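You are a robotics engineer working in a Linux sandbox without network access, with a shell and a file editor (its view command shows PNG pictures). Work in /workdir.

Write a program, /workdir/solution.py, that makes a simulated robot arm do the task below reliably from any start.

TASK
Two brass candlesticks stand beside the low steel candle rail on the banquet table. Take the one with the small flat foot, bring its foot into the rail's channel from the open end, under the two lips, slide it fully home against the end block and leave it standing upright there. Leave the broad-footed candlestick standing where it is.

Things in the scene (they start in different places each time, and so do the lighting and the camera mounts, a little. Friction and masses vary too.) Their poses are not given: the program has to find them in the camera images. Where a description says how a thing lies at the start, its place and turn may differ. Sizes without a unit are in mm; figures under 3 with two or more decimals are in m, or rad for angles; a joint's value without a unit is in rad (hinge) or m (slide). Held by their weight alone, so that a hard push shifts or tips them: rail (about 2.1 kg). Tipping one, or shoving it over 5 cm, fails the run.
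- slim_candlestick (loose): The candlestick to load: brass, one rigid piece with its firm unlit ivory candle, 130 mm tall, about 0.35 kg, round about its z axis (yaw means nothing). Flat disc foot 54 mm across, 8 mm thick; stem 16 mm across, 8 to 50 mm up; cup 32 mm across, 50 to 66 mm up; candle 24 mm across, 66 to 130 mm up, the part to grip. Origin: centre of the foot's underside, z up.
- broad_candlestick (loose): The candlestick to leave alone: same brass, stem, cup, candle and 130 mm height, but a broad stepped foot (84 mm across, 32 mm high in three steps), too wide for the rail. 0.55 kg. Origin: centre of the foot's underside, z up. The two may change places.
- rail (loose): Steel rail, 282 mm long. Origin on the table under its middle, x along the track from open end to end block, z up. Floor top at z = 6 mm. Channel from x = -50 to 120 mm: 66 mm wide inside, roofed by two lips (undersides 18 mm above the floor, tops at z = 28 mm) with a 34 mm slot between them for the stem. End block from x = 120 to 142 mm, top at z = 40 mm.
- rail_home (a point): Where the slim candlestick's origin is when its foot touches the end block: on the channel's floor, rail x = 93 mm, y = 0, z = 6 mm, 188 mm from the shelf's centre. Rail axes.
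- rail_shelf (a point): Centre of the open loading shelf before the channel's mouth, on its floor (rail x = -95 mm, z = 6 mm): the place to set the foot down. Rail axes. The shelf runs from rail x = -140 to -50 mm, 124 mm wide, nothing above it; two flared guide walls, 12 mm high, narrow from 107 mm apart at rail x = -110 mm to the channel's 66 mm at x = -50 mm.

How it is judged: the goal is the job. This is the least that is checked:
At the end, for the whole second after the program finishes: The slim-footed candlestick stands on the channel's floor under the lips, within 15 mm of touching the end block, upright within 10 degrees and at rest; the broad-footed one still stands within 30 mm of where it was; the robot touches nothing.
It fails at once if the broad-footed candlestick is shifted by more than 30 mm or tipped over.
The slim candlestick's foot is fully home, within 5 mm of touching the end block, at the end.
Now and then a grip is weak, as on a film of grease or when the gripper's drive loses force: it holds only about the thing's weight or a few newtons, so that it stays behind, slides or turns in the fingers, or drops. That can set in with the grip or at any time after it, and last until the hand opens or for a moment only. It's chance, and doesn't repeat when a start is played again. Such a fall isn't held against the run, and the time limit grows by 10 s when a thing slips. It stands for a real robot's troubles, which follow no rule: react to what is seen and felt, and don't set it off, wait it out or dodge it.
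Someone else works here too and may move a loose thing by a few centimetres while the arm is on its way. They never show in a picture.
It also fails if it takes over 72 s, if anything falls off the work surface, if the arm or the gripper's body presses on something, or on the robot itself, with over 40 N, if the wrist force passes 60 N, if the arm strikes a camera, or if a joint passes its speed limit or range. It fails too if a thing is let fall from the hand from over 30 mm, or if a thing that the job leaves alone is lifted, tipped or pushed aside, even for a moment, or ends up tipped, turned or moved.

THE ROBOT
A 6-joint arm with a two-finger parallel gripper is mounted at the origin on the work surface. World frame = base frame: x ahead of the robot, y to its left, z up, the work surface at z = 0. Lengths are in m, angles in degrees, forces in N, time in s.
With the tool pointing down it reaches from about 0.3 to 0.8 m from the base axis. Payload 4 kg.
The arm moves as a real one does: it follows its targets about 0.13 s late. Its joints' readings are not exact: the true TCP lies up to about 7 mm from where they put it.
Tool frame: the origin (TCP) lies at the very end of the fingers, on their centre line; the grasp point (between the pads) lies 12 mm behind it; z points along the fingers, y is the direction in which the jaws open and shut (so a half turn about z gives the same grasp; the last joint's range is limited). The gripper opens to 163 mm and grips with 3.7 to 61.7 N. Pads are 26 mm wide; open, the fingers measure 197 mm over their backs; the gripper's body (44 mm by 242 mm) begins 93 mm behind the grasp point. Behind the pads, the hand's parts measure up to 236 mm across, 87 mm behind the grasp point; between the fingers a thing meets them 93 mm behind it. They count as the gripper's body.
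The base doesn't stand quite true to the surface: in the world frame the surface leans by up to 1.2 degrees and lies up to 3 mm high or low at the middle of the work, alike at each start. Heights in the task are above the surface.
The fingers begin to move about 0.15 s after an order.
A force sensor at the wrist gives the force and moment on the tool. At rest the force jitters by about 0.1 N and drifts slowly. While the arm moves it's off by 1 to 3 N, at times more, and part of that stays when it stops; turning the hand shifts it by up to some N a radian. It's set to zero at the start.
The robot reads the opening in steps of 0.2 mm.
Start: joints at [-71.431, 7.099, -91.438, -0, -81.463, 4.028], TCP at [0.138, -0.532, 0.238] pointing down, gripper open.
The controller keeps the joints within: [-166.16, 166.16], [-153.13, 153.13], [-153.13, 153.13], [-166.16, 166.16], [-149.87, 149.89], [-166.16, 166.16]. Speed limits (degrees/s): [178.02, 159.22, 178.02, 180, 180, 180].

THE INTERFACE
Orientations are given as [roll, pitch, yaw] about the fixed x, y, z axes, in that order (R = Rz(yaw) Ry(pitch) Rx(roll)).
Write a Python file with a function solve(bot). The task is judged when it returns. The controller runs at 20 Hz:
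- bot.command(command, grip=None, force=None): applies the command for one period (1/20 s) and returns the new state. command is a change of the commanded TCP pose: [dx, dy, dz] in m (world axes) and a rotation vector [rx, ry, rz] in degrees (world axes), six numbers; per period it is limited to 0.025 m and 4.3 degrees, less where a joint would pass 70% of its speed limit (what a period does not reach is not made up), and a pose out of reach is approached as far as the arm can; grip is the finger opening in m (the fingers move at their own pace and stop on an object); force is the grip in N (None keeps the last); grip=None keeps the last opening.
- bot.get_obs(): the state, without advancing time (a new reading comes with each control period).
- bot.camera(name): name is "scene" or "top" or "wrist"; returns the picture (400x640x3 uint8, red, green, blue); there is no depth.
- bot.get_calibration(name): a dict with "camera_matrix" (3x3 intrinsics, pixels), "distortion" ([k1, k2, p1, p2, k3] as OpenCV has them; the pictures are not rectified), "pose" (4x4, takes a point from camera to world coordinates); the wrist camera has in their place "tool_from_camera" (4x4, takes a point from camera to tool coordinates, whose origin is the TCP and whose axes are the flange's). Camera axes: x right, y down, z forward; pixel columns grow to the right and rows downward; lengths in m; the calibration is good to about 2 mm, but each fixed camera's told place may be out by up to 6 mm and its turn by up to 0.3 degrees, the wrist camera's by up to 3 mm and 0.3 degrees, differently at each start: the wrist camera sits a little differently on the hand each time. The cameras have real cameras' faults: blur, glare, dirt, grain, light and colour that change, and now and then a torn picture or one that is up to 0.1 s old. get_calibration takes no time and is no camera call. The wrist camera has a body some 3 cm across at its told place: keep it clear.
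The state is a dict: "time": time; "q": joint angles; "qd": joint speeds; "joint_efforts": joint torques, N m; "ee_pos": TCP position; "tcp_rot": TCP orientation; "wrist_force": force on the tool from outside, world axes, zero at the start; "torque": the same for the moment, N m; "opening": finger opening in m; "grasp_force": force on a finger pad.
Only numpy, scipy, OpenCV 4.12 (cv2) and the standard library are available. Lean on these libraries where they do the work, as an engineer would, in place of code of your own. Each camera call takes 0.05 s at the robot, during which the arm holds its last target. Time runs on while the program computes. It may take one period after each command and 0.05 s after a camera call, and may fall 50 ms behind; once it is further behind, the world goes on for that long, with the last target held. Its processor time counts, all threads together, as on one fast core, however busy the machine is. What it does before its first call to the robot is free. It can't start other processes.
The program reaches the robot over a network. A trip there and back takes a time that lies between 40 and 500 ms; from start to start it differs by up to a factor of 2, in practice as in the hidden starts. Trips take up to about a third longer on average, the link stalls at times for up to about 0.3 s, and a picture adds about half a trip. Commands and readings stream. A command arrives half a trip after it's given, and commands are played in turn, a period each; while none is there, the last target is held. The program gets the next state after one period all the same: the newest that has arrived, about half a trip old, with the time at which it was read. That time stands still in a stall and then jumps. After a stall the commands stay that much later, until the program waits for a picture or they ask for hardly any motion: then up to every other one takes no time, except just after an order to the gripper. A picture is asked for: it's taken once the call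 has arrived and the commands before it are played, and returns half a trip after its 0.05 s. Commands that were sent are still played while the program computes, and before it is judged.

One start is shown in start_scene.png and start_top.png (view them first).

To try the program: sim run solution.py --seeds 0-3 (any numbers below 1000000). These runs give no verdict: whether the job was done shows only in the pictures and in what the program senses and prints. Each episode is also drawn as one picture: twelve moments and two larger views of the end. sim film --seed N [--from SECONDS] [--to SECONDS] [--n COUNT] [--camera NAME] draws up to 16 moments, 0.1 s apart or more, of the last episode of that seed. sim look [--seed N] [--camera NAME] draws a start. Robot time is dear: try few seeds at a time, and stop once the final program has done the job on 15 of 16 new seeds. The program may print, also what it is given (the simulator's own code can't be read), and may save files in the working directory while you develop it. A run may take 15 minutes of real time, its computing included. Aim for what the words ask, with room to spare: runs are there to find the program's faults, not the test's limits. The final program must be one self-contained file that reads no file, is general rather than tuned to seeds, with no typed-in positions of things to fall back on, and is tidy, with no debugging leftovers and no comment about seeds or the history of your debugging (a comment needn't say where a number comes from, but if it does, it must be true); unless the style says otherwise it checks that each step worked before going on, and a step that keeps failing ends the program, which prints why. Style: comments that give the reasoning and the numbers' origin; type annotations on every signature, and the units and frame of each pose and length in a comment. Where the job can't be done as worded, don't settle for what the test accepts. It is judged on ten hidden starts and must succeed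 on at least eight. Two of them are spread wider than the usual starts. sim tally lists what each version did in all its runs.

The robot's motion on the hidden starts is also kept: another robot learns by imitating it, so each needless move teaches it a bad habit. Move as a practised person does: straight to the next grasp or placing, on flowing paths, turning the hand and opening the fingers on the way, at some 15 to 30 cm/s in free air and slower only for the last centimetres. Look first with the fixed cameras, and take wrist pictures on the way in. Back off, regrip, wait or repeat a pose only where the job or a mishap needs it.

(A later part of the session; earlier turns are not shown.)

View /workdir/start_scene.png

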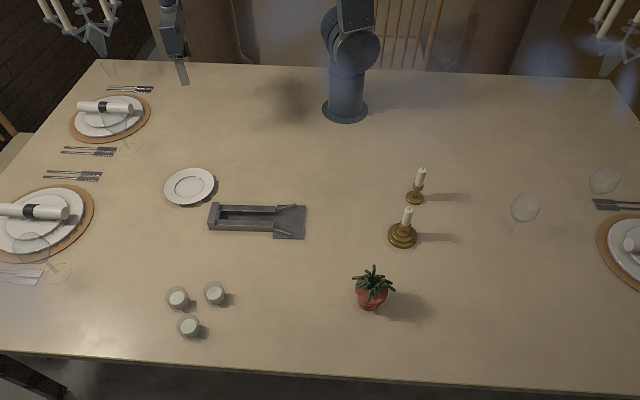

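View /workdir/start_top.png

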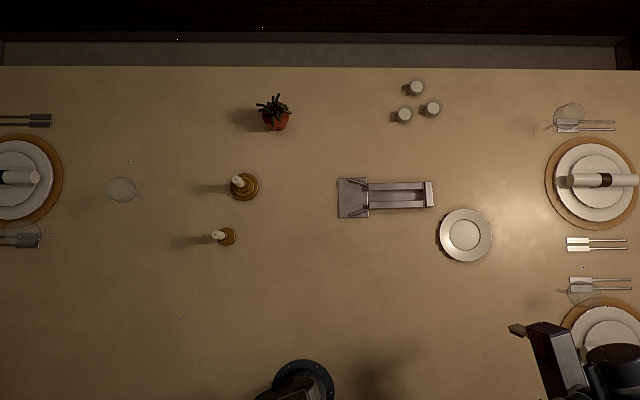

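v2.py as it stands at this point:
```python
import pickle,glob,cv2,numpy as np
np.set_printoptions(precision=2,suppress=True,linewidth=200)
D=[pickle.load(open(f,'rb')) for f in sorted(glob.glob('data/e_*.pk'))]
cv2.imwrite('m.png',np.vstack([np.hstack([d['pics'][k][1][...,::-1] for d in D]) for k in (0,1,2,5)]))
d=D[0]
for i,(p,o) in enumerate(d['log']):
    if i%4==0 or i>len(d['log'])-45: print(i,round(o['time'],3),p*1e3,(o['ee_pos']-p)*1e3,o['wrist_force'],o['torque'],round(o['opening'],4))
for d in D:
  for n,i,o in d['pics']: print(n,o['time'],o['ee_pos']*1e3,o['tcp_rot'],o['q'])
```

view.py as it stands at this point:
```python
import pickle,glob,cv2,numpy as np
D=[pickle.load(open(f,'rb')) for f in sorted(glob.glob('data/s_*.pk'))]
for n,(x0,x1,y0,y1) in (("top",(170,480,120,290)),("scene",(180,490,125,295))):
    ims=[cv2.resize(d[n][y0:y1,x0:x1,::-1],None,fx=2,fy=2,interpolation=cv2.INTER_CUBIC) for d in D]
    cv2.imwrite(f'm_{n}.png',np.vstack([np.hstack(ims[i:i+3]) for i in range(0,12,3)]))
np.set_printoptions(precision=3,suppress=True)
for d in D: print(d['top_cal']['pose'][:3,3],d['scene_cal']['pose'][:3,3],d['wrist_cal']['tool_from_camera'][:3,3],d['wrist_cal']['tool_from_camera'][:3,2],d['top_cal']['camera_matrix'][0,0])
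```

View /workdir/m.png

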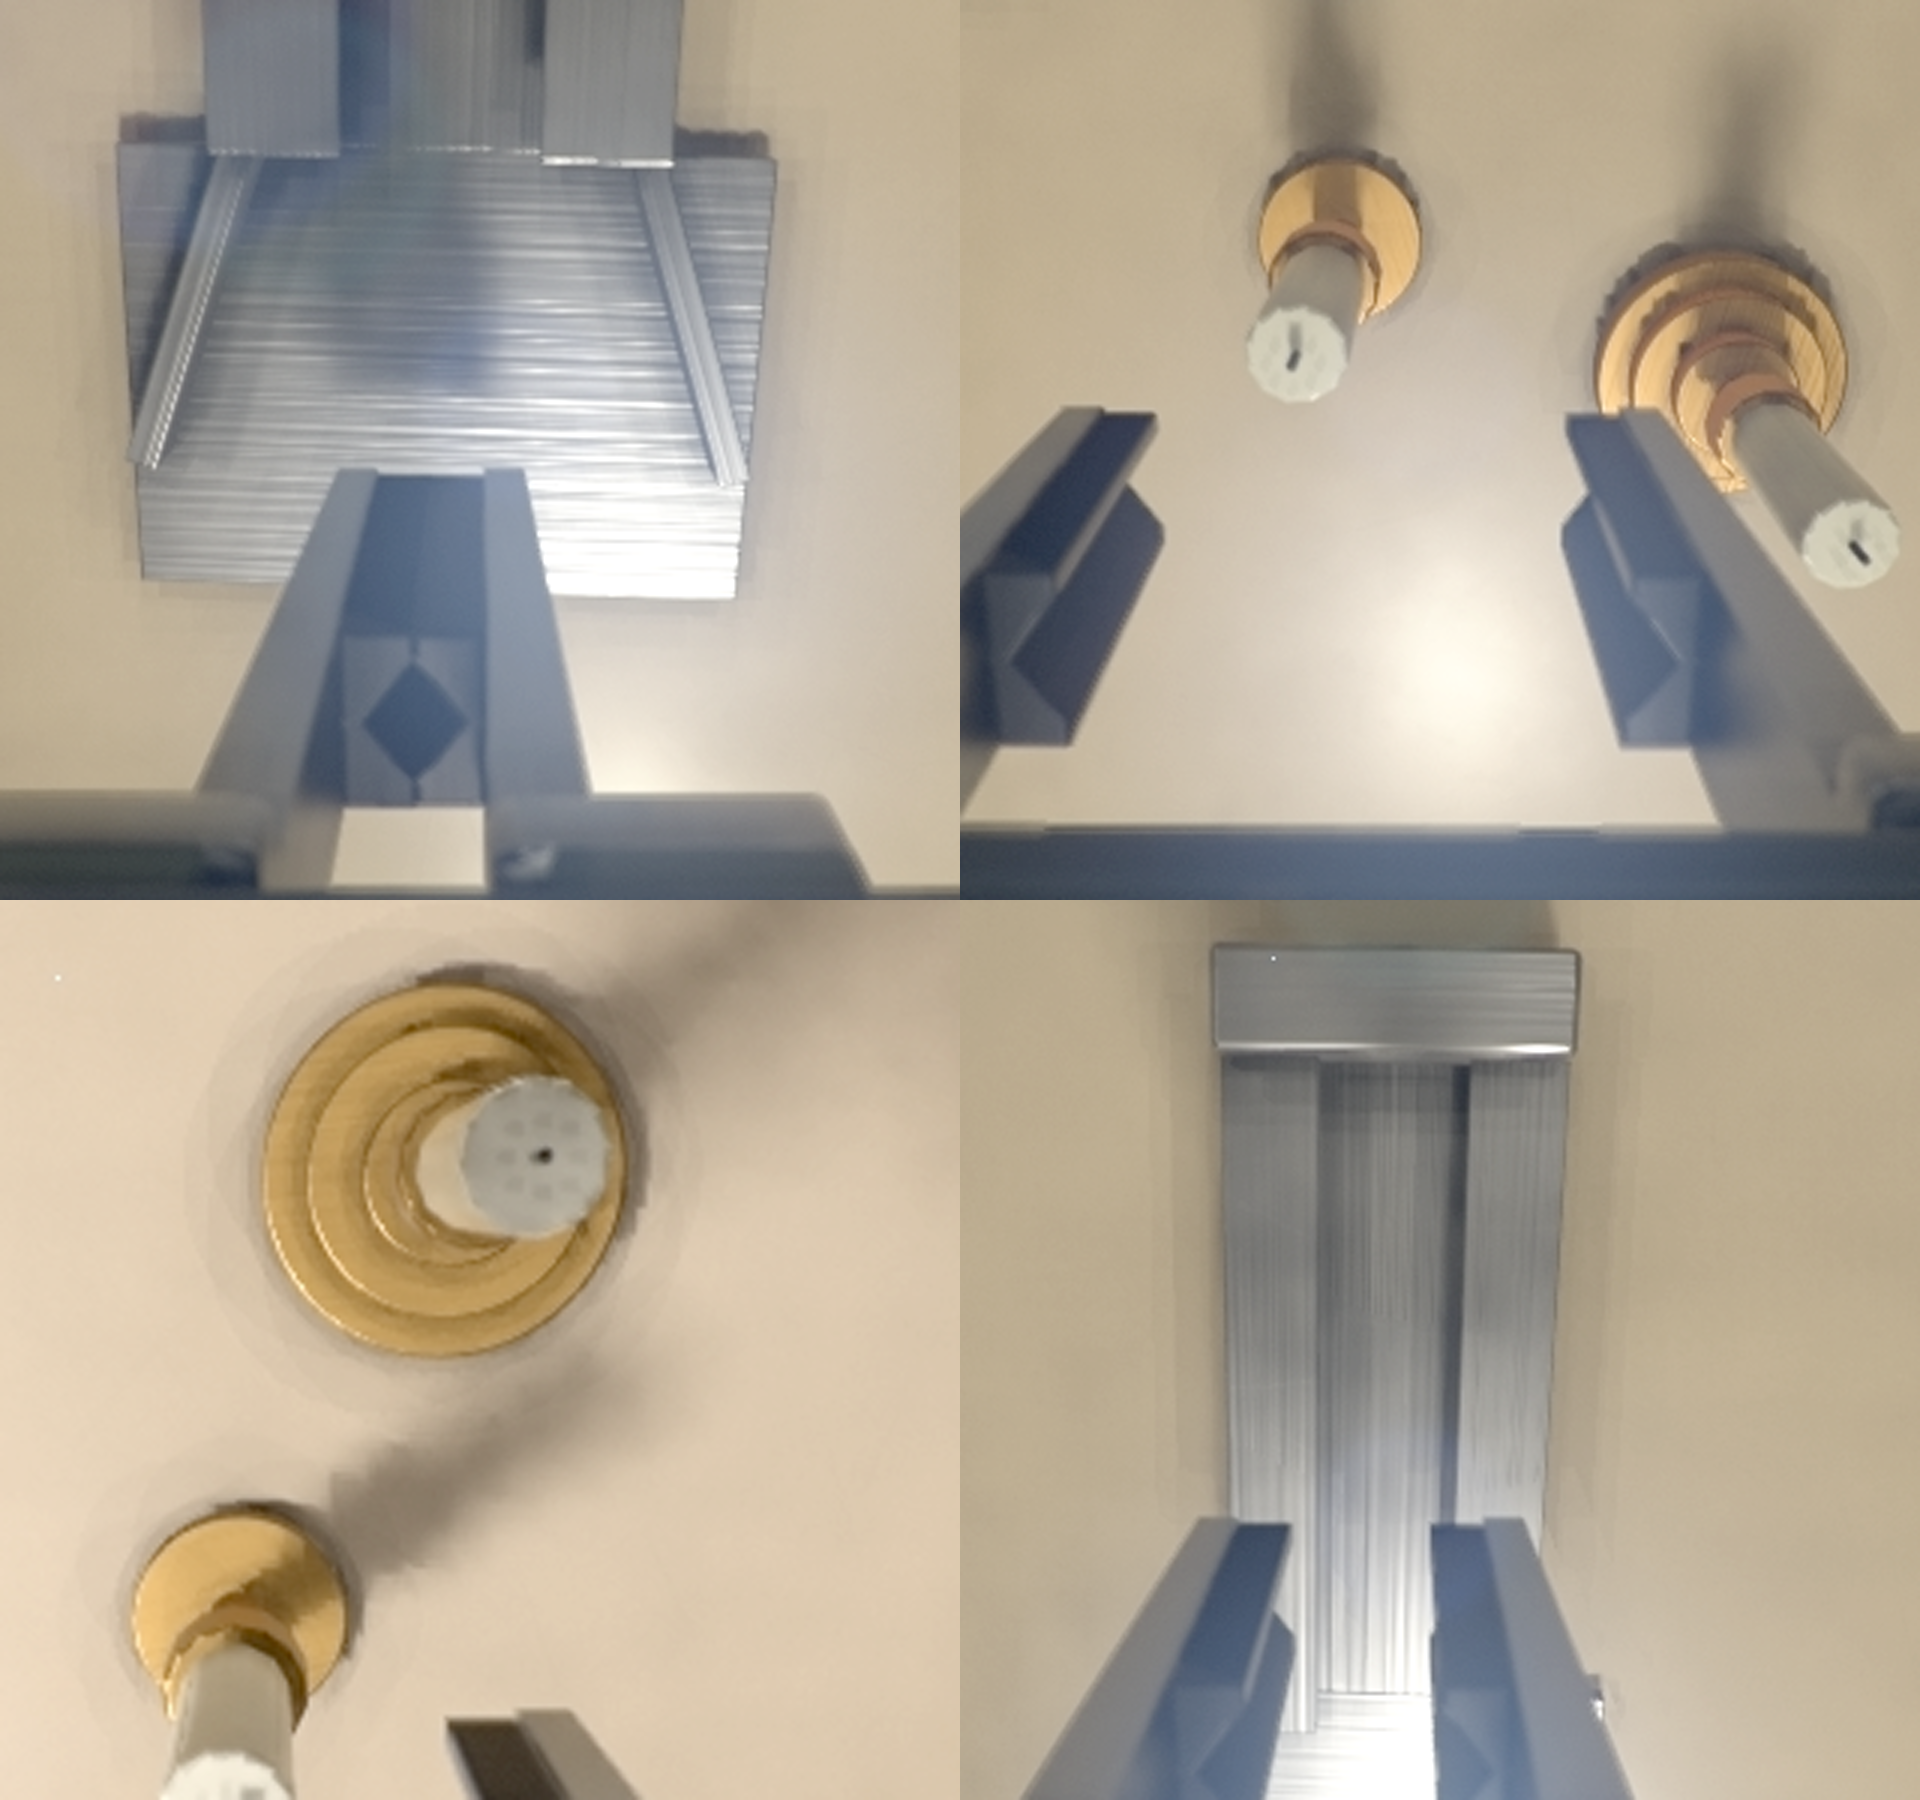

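```bash
cd /workdir; cat > part_see.py <<'E'
from __future__ import annotations

from dataclasses import dataclass
from itertools import product
from typing import Any, Callable, Sequence

import cv2
import numpy as np
from scipy.optimize import least_squares
from scipy.spatial.transform import Rotation

Array = np.ndarray
MM = 1e-3
X, Y, Z = np.eye(3)

TABLE_SLOPE = np.array([-0.018, 0.0])
TABLE_MIDDLE = np.array([0.55, 0.0, -0.005])
UP = np.r_[-TABLE_SLOPE, 1.0] / np.linalg.norm(np.r_[TABLE_SLOPE, 1.0])
TABLE_TILT = Rotation.align_vectors([UP], [Z])[0].as_matrix()


def on_table(point: Array, height: float = 0.0) -> Array:
    """The world point (m) that lies `height` (m) above the table at `point`'s x and y."""
    spot = np.asarray(point)[..., :2]
    z = TABLE_MIDDLE[2] + (spot - TABLE_MIDDLE[:2]) @ TABLE_SLOPE + height
    return np.concatenate([spot, z[..., None]], axis=-1)


@dataclass(frozen=True)
class Pose:
    """A frame in the world: its origin (m) and its axes as the columns of a matrix."""

    origin: Array
    axes: Array

    def at(self, local: Array) -> Array:
        """World coordinates (m) of points given in this frame (m)."""
        return np.asarray(local) @ self.axes.T + self.origin

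    def local(self, world: Array) -> Array:
        """This frame's coordinates (m) of points given in the world (m)."""
        return (world - self.origin) @ self.axes

    @property
    def yaw(self) -> float:
        """Heading of the x axis about the world's z (rad)."""
        return float(np.arctan2(self.axes[1, 0], self.axes[0, 0]))


def level(yaw: float) -> Array:
    """Axes of a thing that stands on the table, turned by `yaw` (rad)."""
    return TABLE_TILT @ Rotation.from_euler("z", yaw).as_matrix()


class Shape:
    """A rigid thing as a camera sees it: edges, less those that its own body hides."""

    def contains(self, points: Array) -> Array:
        raise NotImplementedError

    def all_edges(self, eye: Array, spacing: float) -> tuple[Array, Array]:
        raise NotImplementedError

    def edges(self, pose: Pose, eye: Array, spacing: float) -> tuple[Array, Array]:
        eye = pose.local(eye)
        points, tangents = self.all_edges(eye, spacing)
        rays = eye - points
        rays /= np.linalg.norm(rays, axis=1, keepdims=True)
        steps = np.geomspace(1 * MM, 140 * MM, 22)[:, None]
        seen = ~self.contains(points[:, None] + rays[:, None] * steps).any(axis=1)
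        return pose.at(points[seen]), tangents[seen] @ pose.axes.T


def sample_lines(lines: Array, spacing: float) -> tuple[Array, Array]:
    points, tangents = [np.empty((0, 3))], [np.empty((0, 3))]
    for start, end in lines:
        length = np.linalg.norm(end - start)
        count = max(1, round(length / spacing))
        points.append(start + np.outer((np.arange(count) + 0.5) / count, end - start))
        tangents.append(np.tile((end - start) / length, (count, 1)))
    return np.vstack(points), np.vstack(tangents)


class Candlestick(Shape):
    def __init__(self, foot: list[tuple[float, float, float]]) -> None:
        self.drums = np.array(foot + [(8, foot[-1][2], 50), (16, 50, 66), (12, 66, 130)]) * MM

    def contains(self, points: Array) -> Array:
        radius, z = np.hypot(points[..., 0], points[..., 1]), points[..., 2]
        return np.any([(radius < r - 0.2 * MM) & (low < z) & (z < high - 0.2 * MM)
                       for r, low, high in self.drums], axis=0)

    def all_edges(self, eye: Array, spacing: float) -> tuple[Array, Array]:
        bearing, distance = np.arctan2(eye[1], eye[0]), np.hypot(eye[0], eye[1])
        points, tangents, sides = [], [], []
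        for index, (radius, low, high) in enumerate(self.drums):
            angle = np.arange(0, 2 * np.pi, spacing / radius)
            ring = np.c_[np.cos(angle), np.sin(angle), np.zeros_like(angle)]
            overhangs = index == 0 or radius > self.drums[index - 1, 0]
            for z in (low, high) if overhangs else (high,):
                points.append(radius * ring + z * Z)
                tangents.append(np.cross(Z, ring))
            if distance > radius:
                for graze in bearing + np.arccos(radius / distance) * np.array([-1, 1]):
                    sides.append([(radius * np.cos(graze), radius * np.sin(graze), z) for z in (low, high)])
        side_points, side_tangents = sample_lines(np.array(sides), spacing)
        return np.vstack(points + [side_points]), np.vstack(tangents + [side_tangents])


class Rail(Shape):
    def __init__(self) -> None:
        self.boxes = np.array([
            [(-140, -62, 0), (-50, 62, 6)], [(-50, -39, 0), (120, 39, 6)], [(120, -39, 0), (142, 39, 40)],
            [(-50, 33, 0), (120, 39, 28)], [(-50, -39, 0), (120, -33, 28)],
            [(-50, 17, 24), (120, 39, 28)], [(-50, -39, 24), (120, -17, 28)]]) * MM
        half = np.array([
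            [(-140, 0, 6), (-140, 62, 6)], [(-140, 62, 6), (-50, 62, 6)], [(-50, 62, 6), (-50, 42, 6)],
            [(-110, 53.5, 18), (-50, 33, 18)], [(-108, 59, 18), (-50, 39, 18)],
            [(-50, 17, 28), (-50, 39, 28)], [(-50, 17, 28), (120, 17, 28)],
            [(-50, 39, 28), (120, 39, 28)], [(-50, 39, 0), (142, 39, 0)],
            [(120, 0, 40), (120, 39, 40)], [(120, 39, 40), (142, 39, 40)],
            [(142, 0, 40), (142, 39, 40)]]) * MM
        self.lines = np.vstack([half, half * (1, -1, 1)])

    def contains(self, points: Array) -> Array:
        return np.any([((low + 0.1 * MM < points) & (points < high - 0.1 * MM)).all(axis=-1)
                       for low, high in self.boxes], axis=0)

    def all_edges(self, eye: Array, spacing: float) -> tuple[Array, Array]:
        return sample_lines(self.lines, spacing)


SLIM = Candlestick([(27, 0, 8)])
BROAD = Candlestick([(42, 0, 12), (32, 12, 22), (20, 22, 32)])
RAIL = Rail()


class View:
    def __init__(self, picture: Array, calibration: dict[str, Any], camera: Array) -> None:
        matrix = np.asarray(calibration["camera_matrix"])
        self.eye = camera[:3, 3]
        self.projection = matrix @ np.linalg.inv(camera)[:3]
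        self.picture = cv2.undistort(picture, matrix, np.asarray(calibration["distortion"]))
        shades = np.log(cv2.GaussianBlur(self.picture.astype(np.float32), (0, 0), 0.8) + 25)
        shades = cv2.transform(shades, np.float32([[1 / 3, 1 / 3, 1 / 3], [1, 0, -1], [0.5, -1, 0.5]]))
        dx, dy = cv2.Sobel(shades, -1, 1, 0, scale=1 / 8), cv2.Sobel(shades, -1, 0, 1, scale=1 / 8)
        xx, yy, xy = (cv2.transform(p, np.ones((1, 3))) for p in (dx * dx, dy * dy, dx * dy))
        self.grain = 6 * float(np.median((xx + yy)[::4, ::4])) + 1e-4
        self.edge = cv2.merge([xx - yy, 2 * xy])
        self.direction = cv2.GaussianBlur(self.edge / (xx + yy + self.grain)[..., None], (0, 0), 0.8)
        self.clear = np.ones(picture.shape[:2], np.uint8)

    def project(self, points: Array) -> Array:
        rays = points @ self.projection[:, :3].T + self.projection[:, 3]
        return rays[..., :2] / rays[..., 2:]

    def hide(self, corners: Array) -> None:
        cv2.fillConvexPoly(self.clear, cv2.convexHull(self.project(corners).astype(np.int32)), 0)
        self.direction *= self.clear[..., None]

    def outline(self, shape: Shape, pose: Pose, spacing: float) -> tuple[Array, Array]:
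        points, tangents = shape.edges(pose, self.eye, spacing)
        along = self.project(points + MM * tangents) - self.project(points)
        return points, np.arctan2(along[:, 0], -along[:, 1])

    def scores(self, points: Array, angles: Array, shifts: Array) -> Array:
        rays = np.float32(points @ self.projection[:, :3].T + self.projection[:, 3])
        moves = np.float32(shifts @ self.projection[:, :3].T)
        depth = moves[:, 2:] + rays[:, 2]
        u, v = (moves[:, :1] + rays[:, 0]) / depth, (moves[:, 1:2] + rays[:, 1]) / depth
        found = cv2.remap(self.direction, u, v, cv2.INTER_NEAREST).reshape(len(shifts), -1)
        seen = cv2.remap(self.clear, u, v, cv2.INTER_NEAREST).sum(axis=1)
        wanted = np.float32(np.c_[np.cos(2 * angles), np.sin(2 * angles)]).ravel()
        return found @ wanted / np.maximum(seen, 0.5 * len(points))

    def nearest_edges(self, points: Array, angles: Array, reach: float) -> tuple[Array, Array, Array]:
        normals = np.c_[np.cos(angles), np.sin(angles)]
        pixels = self.project(points)
        offsets = np.linspace(-reach, reach, 25)
        probes = np.float32(pixels[:, None] + normals[:, None] * offsets[:, None])
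        edge = cv2.remap(self.edge, probes, None, cv2.INTER_LINEAR)
        strength = edge[..., 0] * np.cos(2 * angles)[:, None] + edge[..., 1] * np.sin(2 * angles)[:, None]
        peaks = np.zeros_like(strength)
        inner = strength[:, 1:-1]
        peaks[:, 1:-1] = np.where((inner >= strength[:, :-2]) & (inner >= strength[:, 2:]), inner.clip(0), 0)
        best = (np.sqrt(peaks) * np.exp(-(offsets / reach) ** 2)).argmax(axis=1)
        peak = peaks[np.arange(len(points)), best]
        weights = peak / (peak + 2 * self.grain) * cv2.remap(self.clear, probes, None, cv2.INTER_NEAREST).min(axis=1)
        return pixels + normals * offsets[best, None], normals, weights


def grid(half_x: float, half_y: float, step: float) -> Array:
    x, y = np.meshgrid(*(step * np.arange(-round(half / step), round(half / step) + 1) for half in (half_x, half_y)))
    flat = np.c_[x.ravel(), y.ravel()]
    return np.c_[flat, flat @ TABLE_SLOPE]


def search(view: View, shape: Shape, poses: Sequence[Pose], shifts: Array, spacing: float) -> tuple[Pose, float]:
    best, best_score = poses[0], -1.0
    for pose in poses:
        scores = view.scores(*view.outline(shape, pose, spacing), shifts)
        if scores.max() > best_score:
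            best, best_score = Pose(pose.origin + shifts[scores.argmax()], pose.axes), float(scores.max())
    return best, best_score


def refine(view: View, shape: Shape, guess: Pose, slack: Array, spacing: float) -> tuple[Pose, float]:
    def moved(change: Array) -> Pose:
        change = change * slack
        return Pose(guess.at(change[:3]), guess.axes @ cv2.Rodrigues(change[3:])[0])

    change = np.zeros(6)
    for reach in (4.0, 3.0, 2.0):
        pose = moved(change)
        points, angles = view.outline(shape, pose, spacing)
        targets, normals, weights = view.nearest_edges(points, angles, reach)
        local = pose.local(points)

        def misfit(trial: Array) -> Array:
            gaps = ((view.project(moved(trial).at(local)) - targets) * normals).sum(axis=1)
            return np.r_[weights * gaps, 2 * trial]

        change = least_squares(misfit, change, loss="soft_l1", f_scale=0.5, ftol=1e-3).x
    pose = moved(change)
    return pose, float(view.scores(*view.outline(shape, pose, spacing), np.zeros((1, 3)))[0])


def box(low: Sequence[float], high: Sequence[float]) -> Array:
    return np.array(list(product(*zip(low, high))), float)


def tool_pose(state: dict[str, Any]) -> Pose:
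    return Pose(np.asarray(state["ee_pos"]), Rotation.from_euler("xyz", state["tcp_rot"], degrees=True).as_matrix())


def wrist_view(picture: Array, calibration: dict[str, Any], state: dict[str, Any]) -> View:
    tool = tool_pose(state)
    flange = np.eye(4)
    flange[:3, :3], flange[:3, 3] = tool.axes, tool.origin
    view = View(picture, calibration, flange @ calibration["tool_from_camera"])
    inner = state["opening"] / 2 / MM
    finger = box((-17, inner - 3, -100), (17, inner + 21, 0)) * MM
    for part in (finger, finger * (1, -1, 1), box((-25, -121, -110), (25, 121, -97)) * MM):
        view.hide(tool.at(part))
    return view
E
cat > t1.py <<'E'
import pickle,glob,time
from part_see import *
np.set_printoptions(precision=1,suppress=True,linewidth=200)
def draw(v,items,z=3):
    im=cv2.resize(v.picture[...,::-1],None,fx=z,fy=z,interpolation=cv2.INTER_CUBIC)
    im=(255*(im/255.)**.7).astype(np.uint8)
    im[cv2.resize(v.clear,None,fx=z,fy=z,interpolation=0)==0]//=2
    for m,pose in items:
        for u in (v.project(v.outline(m,pose,.003)[0])+.5)*z-.5: cv2.circle(im,tuple(np.round(u).astype(int)),1,(0,255,0),-1)
    return im
if __name__=='__main__':
  D=[pickle.load(open(f,'rb')) for f in sorted(glob.glob('data/e_*.pk'))]
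  ims={}
  for j,d in enumerate(D):
    for k in (0,1,2,5,6):
        n,i,o=d['pics'][k]; t=time.process_time(); v=wrist_view(i,d['cal']['wrist'],o); it=[]
        if k==0:
            for m,g in((SLIM,d['s']),(BROAD,d['b'])):
                p,s=search(v,m,[Pose(on_table(g),level(0))],grid(.06,.06,.002),.004)
                p,s2=refine(v,m,p,np.array([.02,.02,.02,1e-4,1e-4,1e-4]),.002); it.append((m,p))
                print(j,k,'stick',p.origin*1e3,round(s,2),round(s2,2))
        else:
            p,s=search(v,RAIL,[Pose(on_table(d['r']),level(d['a']+a)) for a in np.radians(np.arange(-8,9,2))],grid(.06,.06,.002),.008)
            p,s2=refine(v,RAIL,p,np.array([.02,.02,.02,.03,.03,.1]),.003); it.append((RAIL,p))
            print(j,k,'rail',p.origin*1e3,'%.2f'%np.degrees(p.yaw),np.degrees(p.axes[:2,2]),round(s,2),round(s2,2),'floor at touch',p.at([-.11,0,.006])[2]*1e3,d['pics'][-1][2]['ee_pos'][2]*1e3,round(time.process_time()-t,2))
        ims[j,k]=draw(v,it)
  cv2.imwrite('m.png',np.vstack([np.hstack([ims[0,6][:900,480:1440],ims[0,0][300:,510:1470]]),np.hstack([ims[1,0][:900,700:1660],ims[1,5][:900,480:1440]])]))
E
python3 t1.py
```

View /workdir/m.png

```text
0 0 stick [535.2 144.9  -9.8] 0.73 0.76
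0 0 stick [427.  227.   -1.4] 0.76 0.76
0 1 rail [ 619.6 -121.9   -5.6] -109.46 [1.4 0.4] 0.81 0.83 floor at touch -1.3163511233548986 -2.6112972004829986 0.35
0 2 rail [ 620.1 -122.    -5.8] -109.39 [1.2 1.1] 0.78 0.79 floor at touch -2.5862786169059544 -2.6112972004829986 0.33
0 5 rail [ 621.5 -120.9   -4.3] -109.46 [ 0.6 -0.6] 0.73 0.77 floor at touch 2.3836453376096305 -2.6112972004829986 0.36
0 6 rail [ 619.9 -121.7   -6.4] -109.44 [1.  0.6] 0.78 0.81 floor at touch -2.1220811266352166 -2.6112972004829986 0.37
1 0 stick [511.2 252.9  -8.2] 0.73 0.74
1 0 stick [474.9 138.6  -4.3] 0.77 0.79
1 1 rail [ 437.3 -142.9   -0.5] -86.77 [0.3 0.6] 0.86 0.89 floor at touch 4.399213626069208 3.079107776539957 0.38
1 2 rail [ 437.8 -143.    -0.1] -86.74 [0.7 0.6] 0.81 0.87 floor at touch 4.8375614410284244 3.079107776539957 0.39
1 5 rail [ 437.3 -139.4    5.9] -86.67 [ 1.4 -6.5] 0.68 0.76 floor at touch 24.519471769043317 3.079107776539957 0.38
1 6 rail [ 436.5 -143.    -1.1] -86.86 [1.6 0.2] 0.77 0.83 floor at touch 4.625111682199763 3.079107776539957 0.38
2 0 stick [547.3 285.6 -11.3] 0.72 0.75
2 0 stick [441.6 198.8  -7.7] 0.7 0.71
2 1 rail [468.2 -57.   -5.1] -69.78 [ 1.4 -0.1] 0.83 0.86 floor at touch 1.9889356476827909 2.512946118750994 0.35
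2 2 rail [468.7 -57.5  -3. ] -69.88 [ 0.4 -0. ] 0.83 0.84 floor at touch 3.3126976869739626 2.512946118750994 0.37
2 5 rail [468.4 -55.8  -4.6] -69.87 [1. 0.] 0.73 0.71 floor at touch 1.9448424281130472 2.512946118750994 0.36
2 6 rail [467.7 -57.6  -3.9] -69.94 [ 0.7 -0.3] 0.78 0.84 floor at touch 3.214972350030934 2.512946118750994 0.41
```

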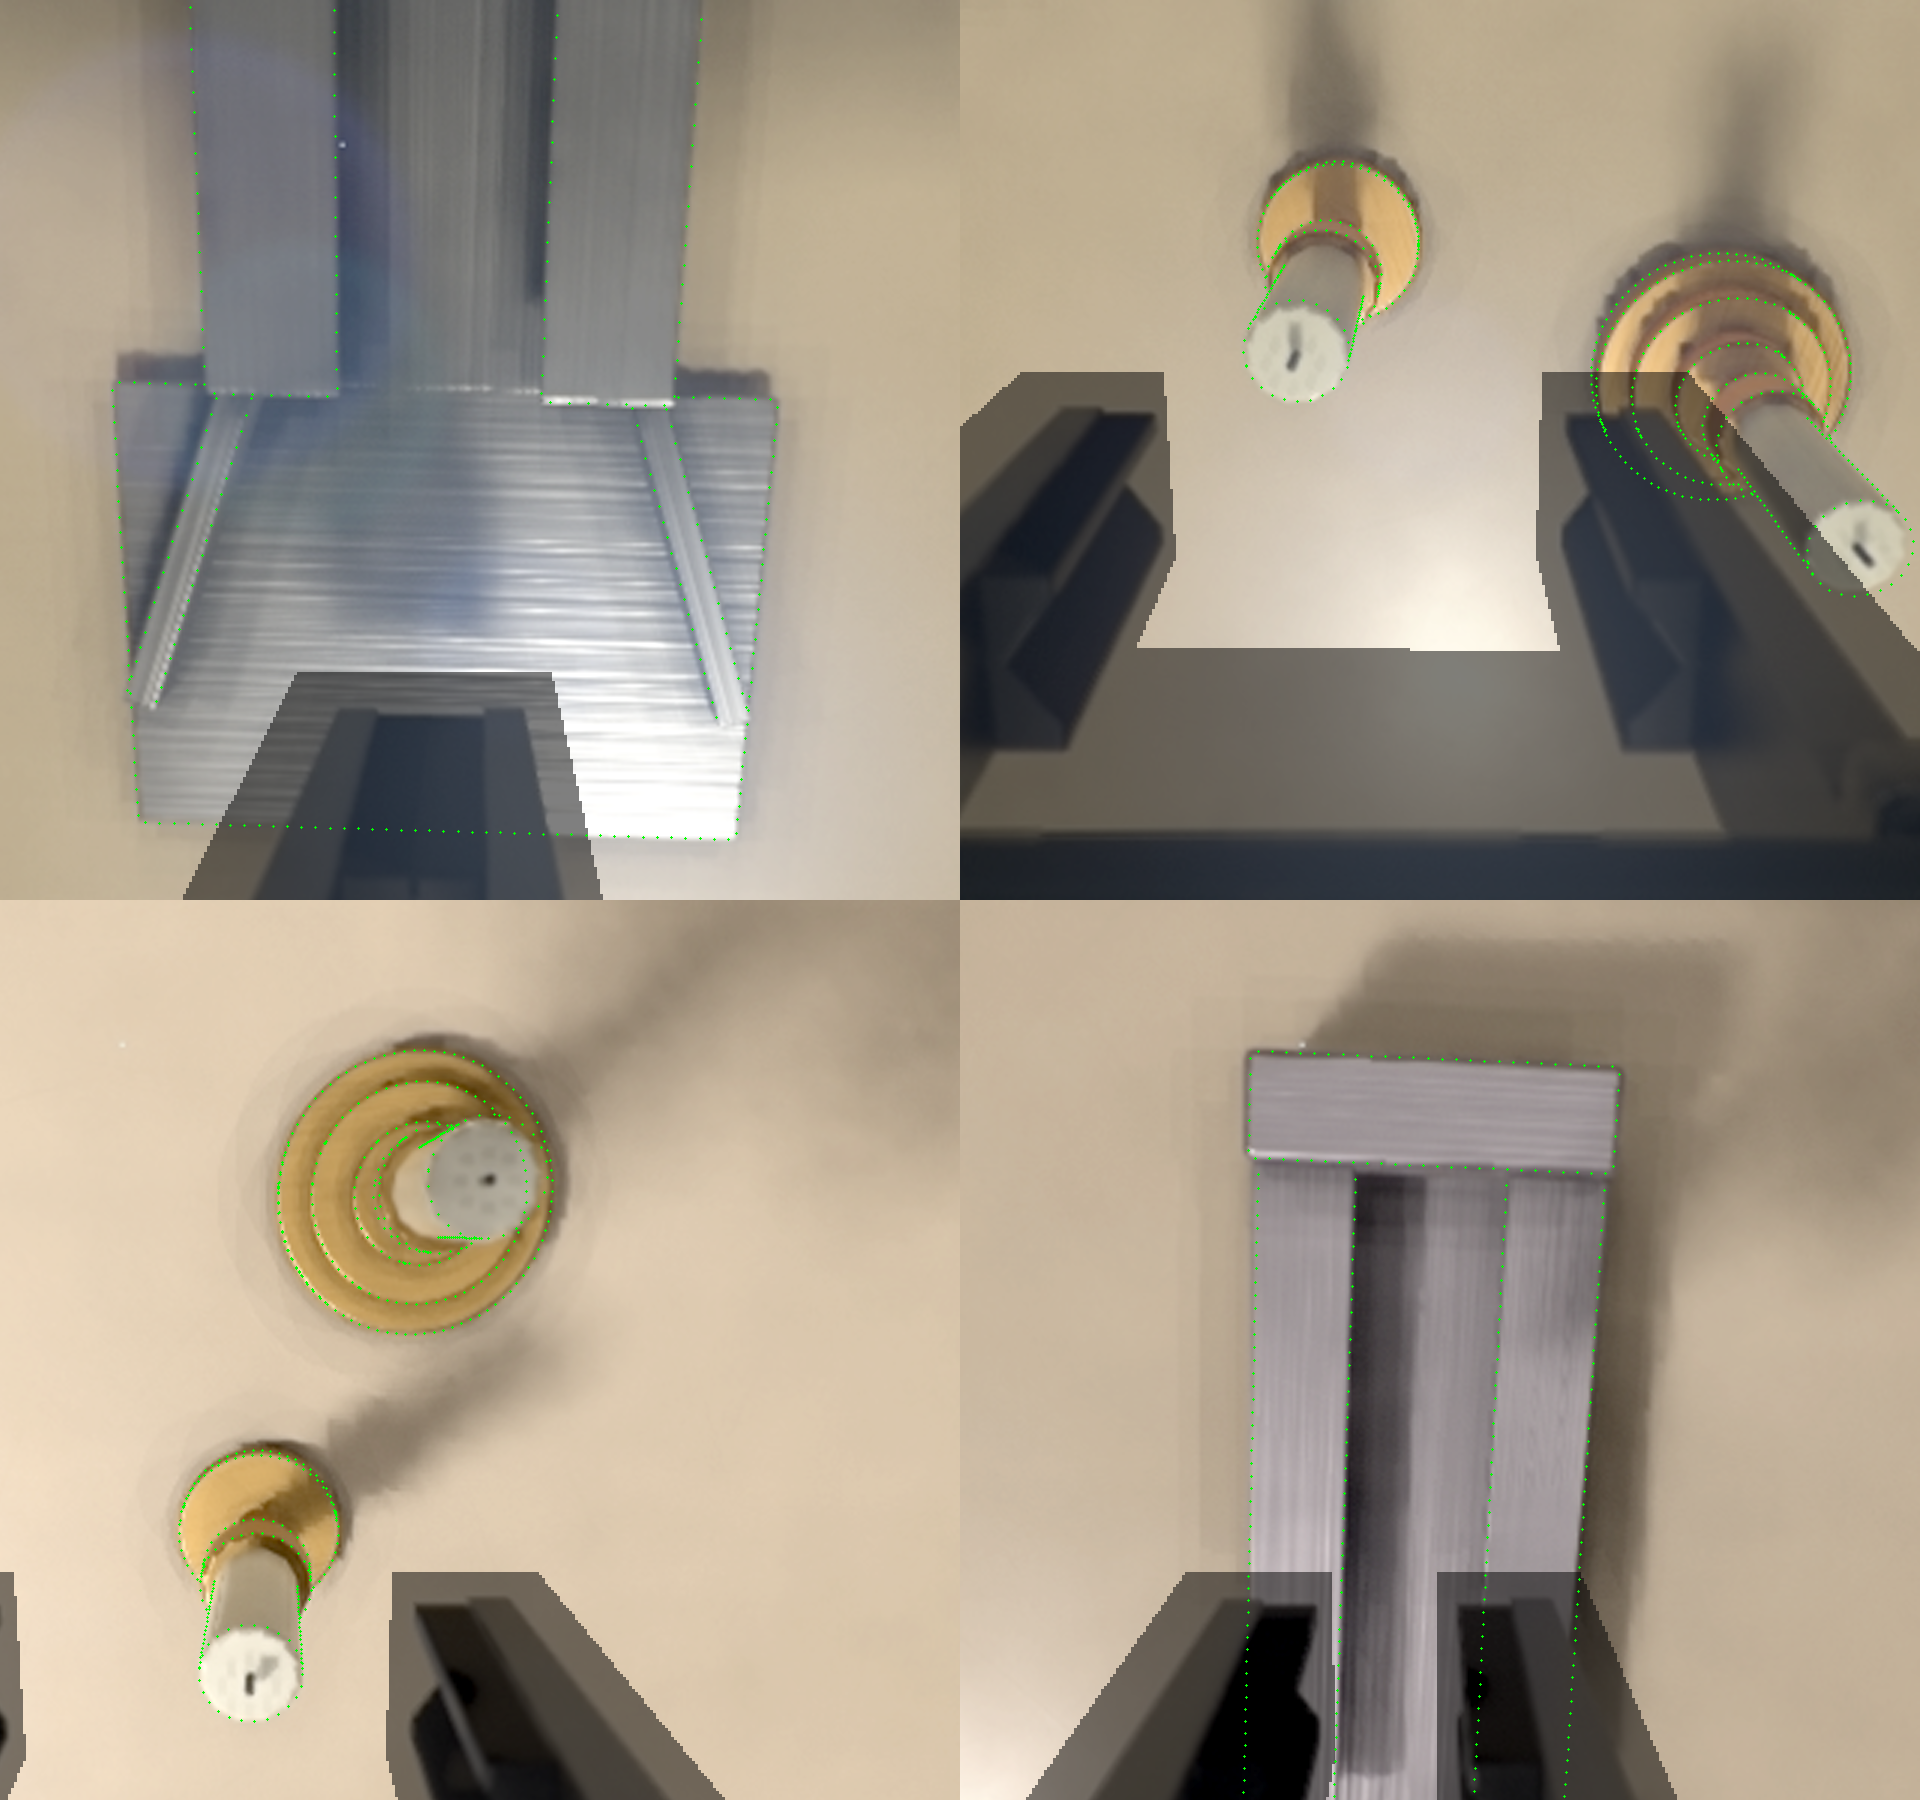

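```bash
cd /workdir; sed -i 's/^TABLE_SLOPE = .*/TABLE_SLOPE = np.array([-0.020, -0.005])/; s/^TABLE_MIDDLE = .*/TABLE_MIDDLE = np.array([0.55, 0.0, -0.006])/' part_see.py
cat > part_find.py <<'E'


class Mishap(Exception):
    pass


def flat_distance(a: Array, b: Array) -> Array:
    return np.linalg.norm((a - b)[..., :2], axis=-1)


def candidates(views: Sequence[View], shape: Shape, attitudes: Sequence[Array], spots: Array,
               spacing: float) -> list[tuple[float, Pose]]:
    centre = spots.mean(axis=0)
    guesses: list[Pose] = []
    for view in views:
        table = np.array([view.scores(*view.outline(shape, Pose(centre, axes), spacing), spots - centre)
                          for axes in attitudes])
        scores = table.max(axis=0)
        for _ in range(3):
            best = scores.argmax()
            guesses.append(Pose(spots[best], attitudes[table[:, best].argmax()]))
            scores[flat_distance(spots, spots[best]) < 0.03] = -1
    rated = []
    for guess in guesses:
        fits = [search(view, shape, [guess], grid(0.018, 0.018, 0.002), spacing / 2) for view in views]
        rated.append((float(np.mean([score for _, score in fits])),
                      Pose(np.mean([pose.origin for pose, _ in fits], axis=0), guess.axes)))
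    return sorted(rated, key=lambda item: -item[0])


def busy_spots(view: View) -> Array:
    spots = TABLE_MIDDLE + grid(0.3, 0.5, 0.005)
    busy = cv2.blur(np.linalg.norm(view.direction, axis=2), (17, 17))
    pixels = np.float32(view.project(spots))
    amount = cv2.remap(busy, pixels[:, :1], pixels[:, 1:], cv2.INTER_NEAREST).ravel()
    return spots[amount > np.quantile(amount, 0.85)]


def survey(top: View, scene: View) -> tuple[Pose, Pose, Pose]:
    views, spots = (top, scene), busy_spots(top)
    rail_score, rail = candidates(views, RAIL, [level(a) for a in np.radians(range(0, 360, 5))], spots, 0.024)[0]
    pairs = [(s + b, min(s, b), slim, broad)
             for (s, slim), (b, broad) in product(*(candidates(views, shape, [level(0)], spots, 0.006) for shape in (SLIM, BROAD)))
             if flat_distance(slim.origin, broad.origin) > 0.06]
    _, stick_score, slim, broad = max(pairs, key=lambda pair: pair[0], default=(0, 0, rail, rail))
    print("survey", rail_score, stick_score) #DBG
    if min(rail_score, stick_score) < 0.28:
        raise Mishap("the fixed cameras do not show the rail and both candlesticks")
    return slim, broad, rail
E
cat > t2.py <<'E'
exec(open('part_see.py').read()+open('part_find.py').read())
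import pickle,glob,time
np.set_printoptions(precision=3,suppress=True)
for f in sorted(glob.glob('data/s_*.pk')):
    d=pickle.load(open(f,'rb')); t=time.process_time()
    s,b,r=survey(*[View(d[n],d[n+'_cal'],d[n+'_cal']['pose']) for n in ('top','scene')])
    print(s.origin,b.origin,r.origin,np.degrees(r.yaw),time.process_time()-t)
E
OMP_NUM_THREADS=1 OPENBLAS_NUM_THREADS=1 python3 t2.py
```

```text
survey 0.6523087192589129 0.5117892025035685
[ 0.517  0.157 -0.006] [ 0.425  0.232 -0.005] [ 0.623 -0.119 -0.007] -109.99435414767616 0.85331665
survey 0.736814074982607 0.5816337038041387
[ 0.546  0.289 -0.007] [ 0.443  0.203 -0.005] [ 0.471 -0.053 -0.004] -70.0012577666692 0.8612050500000001
survey 0.7125772902183609 0.5088057953884089
[ 0.524  0.231 -0.007] [ 0.476  0.14  -0.005] [ 0.439 -0.143 -0.003] -84.9981120730628 0.8665477799999999
survey 0.612852821887379 0.4089623354793934
[ 0.598  0.196 -0.008] [ 0.481  0.215 -0.006] [ 0.579 -0.214 -0.006] -109.99435414767616 0.8425131299999999
survey 0.7291834119340064 0.5732757025108277
[ 0.601  0.17  -0.008] [ 0.49   0.191 -0.006] [ 0.64  -0.033 -0.008] -109.99435414767616 0.771414869
survey 0.6503671458069707 0.4438988296170572
[ 0.537  0.257 -0.007] [ 0.589  0.34  -0.008] [ 0.645 -0.226 -0.007] -99.99547210840312 0.8461297499999993
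survey 0.6047281345850986 0.4719493645394105
[ 0.491  0.213 -0.006] [ 0.657  0.216 -0.009] [ 0.542 -0.068 -0.005] -94.99624709736918 0.7889241299999998
survey 0.6951774812080491 0.5480383476001794
[ 0.667  0.232 -0.01 ] [ 0.419  0.245 -0.005] [ 0.511 -0.208 -0.004] -104.99483466813403 0.8005325799999996
survey 0.5475304590906729 0.4514567303430794
[ 0.591  0.127 -0.007] [ 0.591  0.237 -0.008] [ 0.631 -0.168 -0.007] -79.99914540456257 0.7516762200000002
survey 0.7347834681121397 0.5738298472449812
[ 0.645  0.25  -0.009] [ 0.482  0.131 -0.005] [ 0.529 -0.23  -0.004] -104.99483466813403 0.7916736599999998
survey 0.6973204882801526 0.6081275342225521
[ 0.478  0.193 -0.006] [ 0.572  0.261 -0.008] [ 0.567 -0.153 -0.006] -75.00020469440358 0.8233080399999988
survey 0.6717405722174846 0.4624046788334726
[ 0.516  0.307 -0.007] [ 0.618  0.205 -0.008] [ 0.501 -0.196 -0.004] -109.99435414767616 0.8949849689999994
```

```bash
cd /workdir; cat > part_act.py <<'E'


PERIOD = 0.05
GRIP_HEIGHT = 0.079
HOVER_HEIGHT = 0.160
CARRY_LIFT = 0.026
FLOOR = 0.006
FLOAT = 0.003
SHELF_X, HOME_X = -0.095, 0.093
OPEN = 0.066
FIRM, LIGHT = 25.0, 5.0
FAST, CARRY, SLIDE, NEAR, TOUCH, CREEP = 0.28, 0.20, 0.13, 0.10, 0.025, 0.006
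LEVER = 0.29

Watch = Callable[[], bool]


def hand(point: Array, yaw: float) -> Pose:
    bearing = np.arctan2(point[1], point[0])
    twist = np.clip((yaw - bearing + np.pi) % (2 * np.pi) - np.pi, -np.radians(150), np.radians(150))
    return Pose(point, level(bearing + twist) * (1, -1, -1))


class Arm:
    def __init__(self, bot: Any) -> None:
        self.bot = bot
        self.states = [bot.get_obs()]
        self.target = self.tool

    @property
    def state(self) -> dict[str, Any]:
        return self.states[-1]

    @property
    def tool(self) -> Pose:
        return tool_pose(self.state)

    def mean(self, key: str, count: int) -> Array:
        return np.mean([state[key] for state in self.states[-count:]], axis=0)

    def step(self, pose: Pose, grip: float | None = None, force: float | None = None) -> None:
        turn = Rotation.from_matrix(pose.axes @ self.target.axes.T).as_rotvec(degrees=True)
        state = self.bot.command(np.r_[pose.origin - self.target.origin, turn], grip=grip, force=force)
        self.target = pose
        if state["time"] > self.state["time"]:
            self.states.append(state)

    def wait(self, seconds: float, until: Watch = lambda: False) -> bool:
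        for _ in range(round(seconds / PERIOD)):
            if until():
                return True
            self.step(self.target)
        return until()

    def move(self, legs: Sequence[tuple[Pose, float]], blend: float = 0.4, until: Watch = lambda: False,
             grip: float | None = None, force: float | None = None) -> bool:
        start = self.target
        knots, times = [np.r_[start.origin, 0, 0, 0]], [0.0]
        for pose, speed in legs:
            knot = np.r_[pose.origin, Rotation.from_matrix(pose.axes @ start.axes.T).as_rotvec()]
            change = knot - knots[-1]
            times.append(times[-1] + max(np.linalg.norm(change[:3]) / speed, np.linalg.norm(change[3:]) / 1.0, 1e-3))
            knots.append(knot)
        window = np.hanning(round(blend / PERIOD) + 2)[1:-1]
        clock = np.arange(2 - len(window), np.ceil(times[-1] / PERIOD) + len(window)) * PERIOD
        path = np.array([np.convolve(np.interp(clock, times, column), window / window.sum(), "valid")
                         for column in np.transpose(knots)]).T
        for knot in path:
            self.step(Pose(knot[:3], Rotation.from_rotvec(knot[3:]).as_matrix() @ start.axes), grip, force)
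            grip = force = None
            if until():
                return True
        return False

    def fixed_view(self, name: str) -> View:
        calibration = self.bot.get_calibration(name)
        return View(self.bot.camera(name), calibration, np.asarray(calibration["pose"]))

    def look(self) -> View:
        self.wait(0.15)
        picture = self.bot.camera("wrist")
        self.states.append(self.bot.get_obs())
        self.target = self.tool
        return wrist_view(picture, self.bot.get_calibration("wrist"), self.state)


def detour(start: Array, goal: Array, centre: Array, radius: float, depth: int = 3) -> list[Array]:
    line = (goal - start)[:2]
    share = (centre - start)[:2] @ line / max(line @ line, 1e-9)
    away = (start - centre)[:2] + share * line
    if depth == 0 or not 0.02 < share < 0.98 or np.linalg.norm(away) > radius - MM:
        return [goal]
    angle = np.arctan2(away[1], away[0])
    via = centre + radius * np.array([np.cos(angle), np.sin(angle), 0])
    return detour(start, via, centre, radius, depth - 1) + detour(via, goal, centre, radius, depth - 1)


class Job:
    def __init__(self, bot: Any) -> None:
        self.arm = Arm(bot)
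        self.slim, self.broad, self.rail = survey(self.arm.fixed_view("top"), self.arm.fixed_view("scene"))

    def grasp_yaw(self) -> float:
        def room(yaw: float) -> float:
            x, y, _ = np.abs(hand(self.slim.origin, yaw).local(self.broad.origin))
            return min(float(np.hypot(max(x - 0.013, 0), max(y - OPEN / 2 - 0.017, 0))), 0.04)

        return max((self.rail.yaw + turn for turn in np.radians([0, 15, -15, 30, -30, 45, -45])), key=room)

    def approach(self) -> None:
        hover = hand(on_table(self.slim.origin, HOVER_HEIGHT), self.grasp_yaw())
        self.arm.move([(hover, FAST)], 0.7, grip=OPEN)
        view = self.arm.look()
        slack = np.array([0.02, 0.02, 0.001, 0.005, 0.005, 1e-4])
        broad, score = search(view, BROAD, [self.broad], grid(0.06, 0.06, 0.002), 0.006)
        print("broad", score, broad.origin - self.broad.origin) #DBG
        if score > 0.45:
            self.broad = broad
        shifts = grid(0.07, 0.07, 0.002)
        shifts = shifts[flat_distance(self.slim.origin + shifts, self.broad.origin) > 0.06]
        slim, score = refine(view, SLIM, search(view, SLIM, [self.slim], shifts, 0.004)[0], slack, 0.002)
        print("slim", score, slim.origin - self.slim.origin) #DBG
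        if score < 0.45:
            raise Mishap("the slim candlestick is not under the hand")
        self.slim = slim

    def grasp(self) -> None:
        arm, yaw = self.arm, self.grasp_yaw()
        candle = self.slim.at(0.1 * Z)
        above = hand(on_table(self.slim.origin, 0.148), yaw)
        arm.move([(above, NEAR), (hand(on_table(self.slim.origin, GRIP_HEIGHT), yaw), 0.13)], 0.35)
        arm.step(arm.target, 0.0, FIRM)
        arm.wait(1.5, lambda: arm.state["grasp_force"] > 0.6 * FIRM)
        print("grasp", arm.state["opening"], arm.state["grasp_force"]) #DBG

    def carry(self) -> None:
        arm = self.arm
        height = GRIP_HEIGHT + CARRY_LIFT
        start, goal = arm.target, self.rail.at((SHELF_X - 0.02) * X)
        route = [start.origin] + detour(start.origin, goal, self.broad.origin, 0.095)
        shares = np.cumsum([0] + [flat_distance(a, b) for a, b in zip(route, route[1:])])
        shares /= shares[-1]
        turn = (self.rail.yaw - start.yaw + np.pi) % (2 * np.pi) - np.pi
        arm.move([(hand(on_table(point, height), start.yaw + share * turn), CARRY if share else NEAR)
                  for point, share in zip(route, shares)], 0.5)

    def sight_rail(self) -> None:
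        arm = self.arm
        view = arm.look()
        tool = arm.tool
        hanging = Pose(tool.at(GRIP_HEIGHT * Z), level(0))
        held, score = search(view, SLIM, [hanging], grid(0.007, 0.007, 0.001), 0.003)
        held, score = refine(view, SLIM, held, np.array([0.005, 0.005, 0.002, 0.005, 0.005, 1e-4]), 0.002)
        self.foot = tool.local(held.origin)
        print("held", score, self.foot) #DBG
        turns = [Pose(self.rail.origin, level(self.rail.yaw + a)) for a in np.radians(range(-15, 16, 3))]
        rail, score = search(view, RAIL, turns, grid(0.06, 0.06, 0.003), 0.012)
        rail, score = refine(view, RAIL, rail, np.array([0.02, 0.02, 0.005, 0.003, 0.003, 0.1]), 0.003)
        print("rail", score, rail.origin, rail.origin - self.rail.origin, np.degrees(rail.yaw - self.rail.yaw)) #DBG
        if score < 0.45:
            raise Mishap("the rail is not under the hand")
        self.rail = Pose(on_table(rail.origin), level(rail.yaw))

    def along(self, x: float, height: float) -> Pose:
        foot = self.rail.at([x, 0, FLOOR + height])
        axes = hand(foot, self.rail.yaw).axes
        return Pose(foot - axes @ np.r_[self.foot[:2], GRIP_HEIGHT], axes)

    def slide(self) -> None:
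        arm = self.arm
        hanging = arm.state["wrist_force"][2]
        landed = lambda: arm.mean("wrist_force", 2)[2] - hanging > 2.5
        arm.move([(self.along(SHELF_X, 0.012), NEAR), (self.along(SHELF_X, 0.003), 0.06), (self.along(SHELF_X, -0.002), TOUCH)], 0.25, force=LIGHT)
        if not arm.wait(0.4, landed):
            arm.move([(self.along(SHELF_X, -0.008), CREEP)], 0.1, landed)
        floor = (arm.target.origin - self.along(SHELF_X, 0).origin) @ UP
        print("floor", floor, arm.state["wrist_force"], arm.state["time"]) #DBG
        h = floor + FLOAT
        arm.move([(self.along(SHELF_X + 0.003, h), 0.04), (self.along(HOME_X - 0.010, h), SLIDE), (self.along(HOME_X + 0.0015, h), TOUCH)], 0.3)
        arm.wait(0.8)
        print("home", arm.state["wrist_force"], arm.state["torque"], arm.state["time"]) #DBG
        arm.move([(self.along(HOME_X + 0.0015, floor), TOUCH)], 0.1)
        arm.step(arm.target, 0.05)
        arm.wait(1.0, lambda: arm.state["opening"] > 0.03)
        arm.move([(Pose(on_table(arm.target.origin, HOVER_HEIGHT), arm.target.axes), 0.18)], 0.35)
        view = arm.look()
        rail, score = refine(view, RAIL, search(view, RAIL, [self.rail], grid(0.02, 0.02, 0.002), 0.008)[0], np.array([0.02, 0.02, 0.002, 0.003, 0.003, 0.1]), 0.003)
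        slim, s2 = refine(view, SLIM, search(view, SLIM, [Pose(rail.at([HOME_X, 0, FLOOR]), rail.axes)], grid(0.03, 0.03, 0.0015), 0.003)[0], np.array([0.02, 0.02, 0.0005, 0.003, 0.003, 1e-4]), 0.002)
        print("end", score, s2, self.rail.local(rail.origin), rail.local(slim.origin)) #DBG


def solve(bot: Any) -> None:
    job = Job(bot)
    job.approach()
    job.grasp()
    job.carry()
    job.sight_rail()
    job.slide()
E
cat > harness.py <<'E'

import pickle as _pk, time as _tm
_solve = solve
class _Spy:
    def __init__(s, bot): s.b=bot; s.log=[]; s.pics=[]; s.cal={}
    def get_obs(s): return s.b.get_obs()
    def get_calibration(s,n): s.cal[n]=s.b.get_calibration(n); return s.cal[n]
    def camera(s,n):
        i=s.b.camera(n); s.pics.append((n,i,s.b.get_obs())); return i
    def command(s,c,grip=None,force=None):
        o=s.b.command(c,grip=grip,force=force); s.log.append((np.array(c),grip,force,o)); return o
def solve(bot):
    np.set_printoptions(precision=4,suppress=True)
    s=_Spy(bot); tag=_tm.time_ns()%10**13//10**5
    try: _solve(s)
    finally:
        print("log",tag); _pk.dump(dict(log=s.log,pics=s.pics,cal=s.cal),open(f'/workdir/data/r_{tag}.pk','wb'))
E
cat part_see.py part_find.py part_act.py harness.py > dev.py; sim run dev.py --seeds 0-3
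```

```text
seed 0: ran (17.73 s, 0.72 s of it while the program computed)
  peaks (forces smoothed over 0.04 s; joint_speed as a share of its limit): {'wrist_N': 10.13, 'joint_speed': 0.28}
  printed:
    survey 0.612852821887379 0.4089623354793934
    broad 0.7111894454079113 [ 0.002 -0.002 -0.   ]
    slim 0.7717678281995985 [ 0.0029 -0.002  -0.006 ]
    grasp 0.023530000000000002 24.984147548675537
    held 0.7949824299845663 [0.0014 0.0002 0.0777]
    rail 0.8365653209888472 [ 0.5793 -0.2143 -0.0035] [ 0.0003 -0.0003  0.002 ] -2.5602175326153045
    floor -0.001999999999999997 [ 0.9993 -0.6325  2.8114] 11.225
    home [ 0.6151  0.5123 -3.8988] [ 0.1631 -0.1292  0.0134] 14.2333
    end 0.718353763703377 0.5456628502446474 [-0.0022 -0.      0.    ] [ 0.0912 -0.0008  0.0035]
    log 76353927
seed 1: ran (18.3 s, 0.62 s of it while the program computed)
  peaks (forces smoothed over 0.04 s; joint_speed as a share of its limit): {'wrist_N': 12.29, 'joint_speed': 0.25}
  printed:
    survey 0.736814074982607 0.5816337038041387
    broad 0.7282904263200431 [ 0.    -0.004  0.   ]
    slim 0.7459157131947448 [ 0.0013 -0.0042 -0.0038]
    grasp 0.023530000000000002 24.978077709674835
    held 0.7871714309907295 [ 0.0012 -0.0012  0.0761]
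    rail 0.8241719345038082 [ 0.4678 -0.0576 -0.0033] [-0.0032 -0.0046  0.0009] 0.1211904864235659
    floor -0.001999999999999986 [-2.923   0.0975 10.4661] 11.6333
    home [-0.0492  1.1283 -4.4546] [0.1931 0.0351 0.0014] 14.625
    end 0.7666750261860509 0.5723699021916901 [-0.0015  0.001  -0.0013] [ 0.091  -0.0018  0.0058]
    log 76353872
seed 2: ran (17.4 s, 0.67 s of it while the program computed)
  peaks (forces smoothed over 0.04 s; joint_speed as a share of its limit): {'wrist_N': 4.61, 'joint_speed': 0.3}; upsets: ['slim_candlestick was moved 19 mm at 4.4 s']
  printed:
    survey 0.6523087192589129 0.5117892025035685
    broad 0.7664720081147693 [ 0.002 -0.004 -0.   ]
    slim 0.7825282703746449 [ 0.0187 -0.012  -0.0031]
    grasp 0.023530000000000002 24.967070817947388
    held 0.8036430492735746 [0.001  0.0001 0.0793]
    rail 0.8016302534144559 [ 0.6197 -0.1219 -0.0063] [-0.0033 -0.0029  0.0006] 0.5953055720792955
    floor -0.001999999999999999 [ 0.4887 -0.546   0.8012] 10.7833
    home [ 0.1197  0.4502 -4.0649] [ 0.1687 -0.0748  0.0146] 13.7667
    end 0.6980112752606792 0.48479377483499464 [-0.0006  0.001  -0.0013] [ 0.0896 -0.0007  0.0056]
    log 76353960
seed 3: ran (18.73 s, 0.74 s of it while the program computed)
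  peaks (forces smoothed over 0.04 s; joint_speed as a share of its limit): {'wrist_N': 12.12, 'joint_speed': 0.26}; upsets: ['slim_candlestick was moved 25 mm at 4.4 s']
  printed:
    survey 0.7125772902183609 0.5088057953884089
    broad 0.7732384961522268 [0. 0. 0.]
    slim 0.7546498546861622 [-0.0124  0.0217 -0.0015]
    grasp 0.023530000000000002 24.9882709980011
    held 0.8097904903787962 [ 0.0018 -0.0003  0.0785]
    rail 0.8165872526674305 [ 0.4366 -0.143  -0.0006] [-0.0024 -0.      0.0024] -1.8022009080614139
    floor -0.001999999999999999 [-0.6133  1.0481 10.4291] 12.0
    home [-0.1465  0.9137  0.1837] [ 0.1776 -0.0502 -0.0102] 14.9333
    end 0.7497210964079826 0.3787199250349762 [-0.0022  0.0012  0.0002] [ 0.1158 -0.0278  0.006 ]
    log 76353867
seed 0 drawn, picture: /workdir/pics/film_19_0.png
seed 1 drawn, picture: /workdir/pics/film_19_1.png
seed 2 drawn, picture: /workdir/pics/film_19_2.png
seed 3 drawn, picture: /workdir/pics/film_19_3.png
4 run
```

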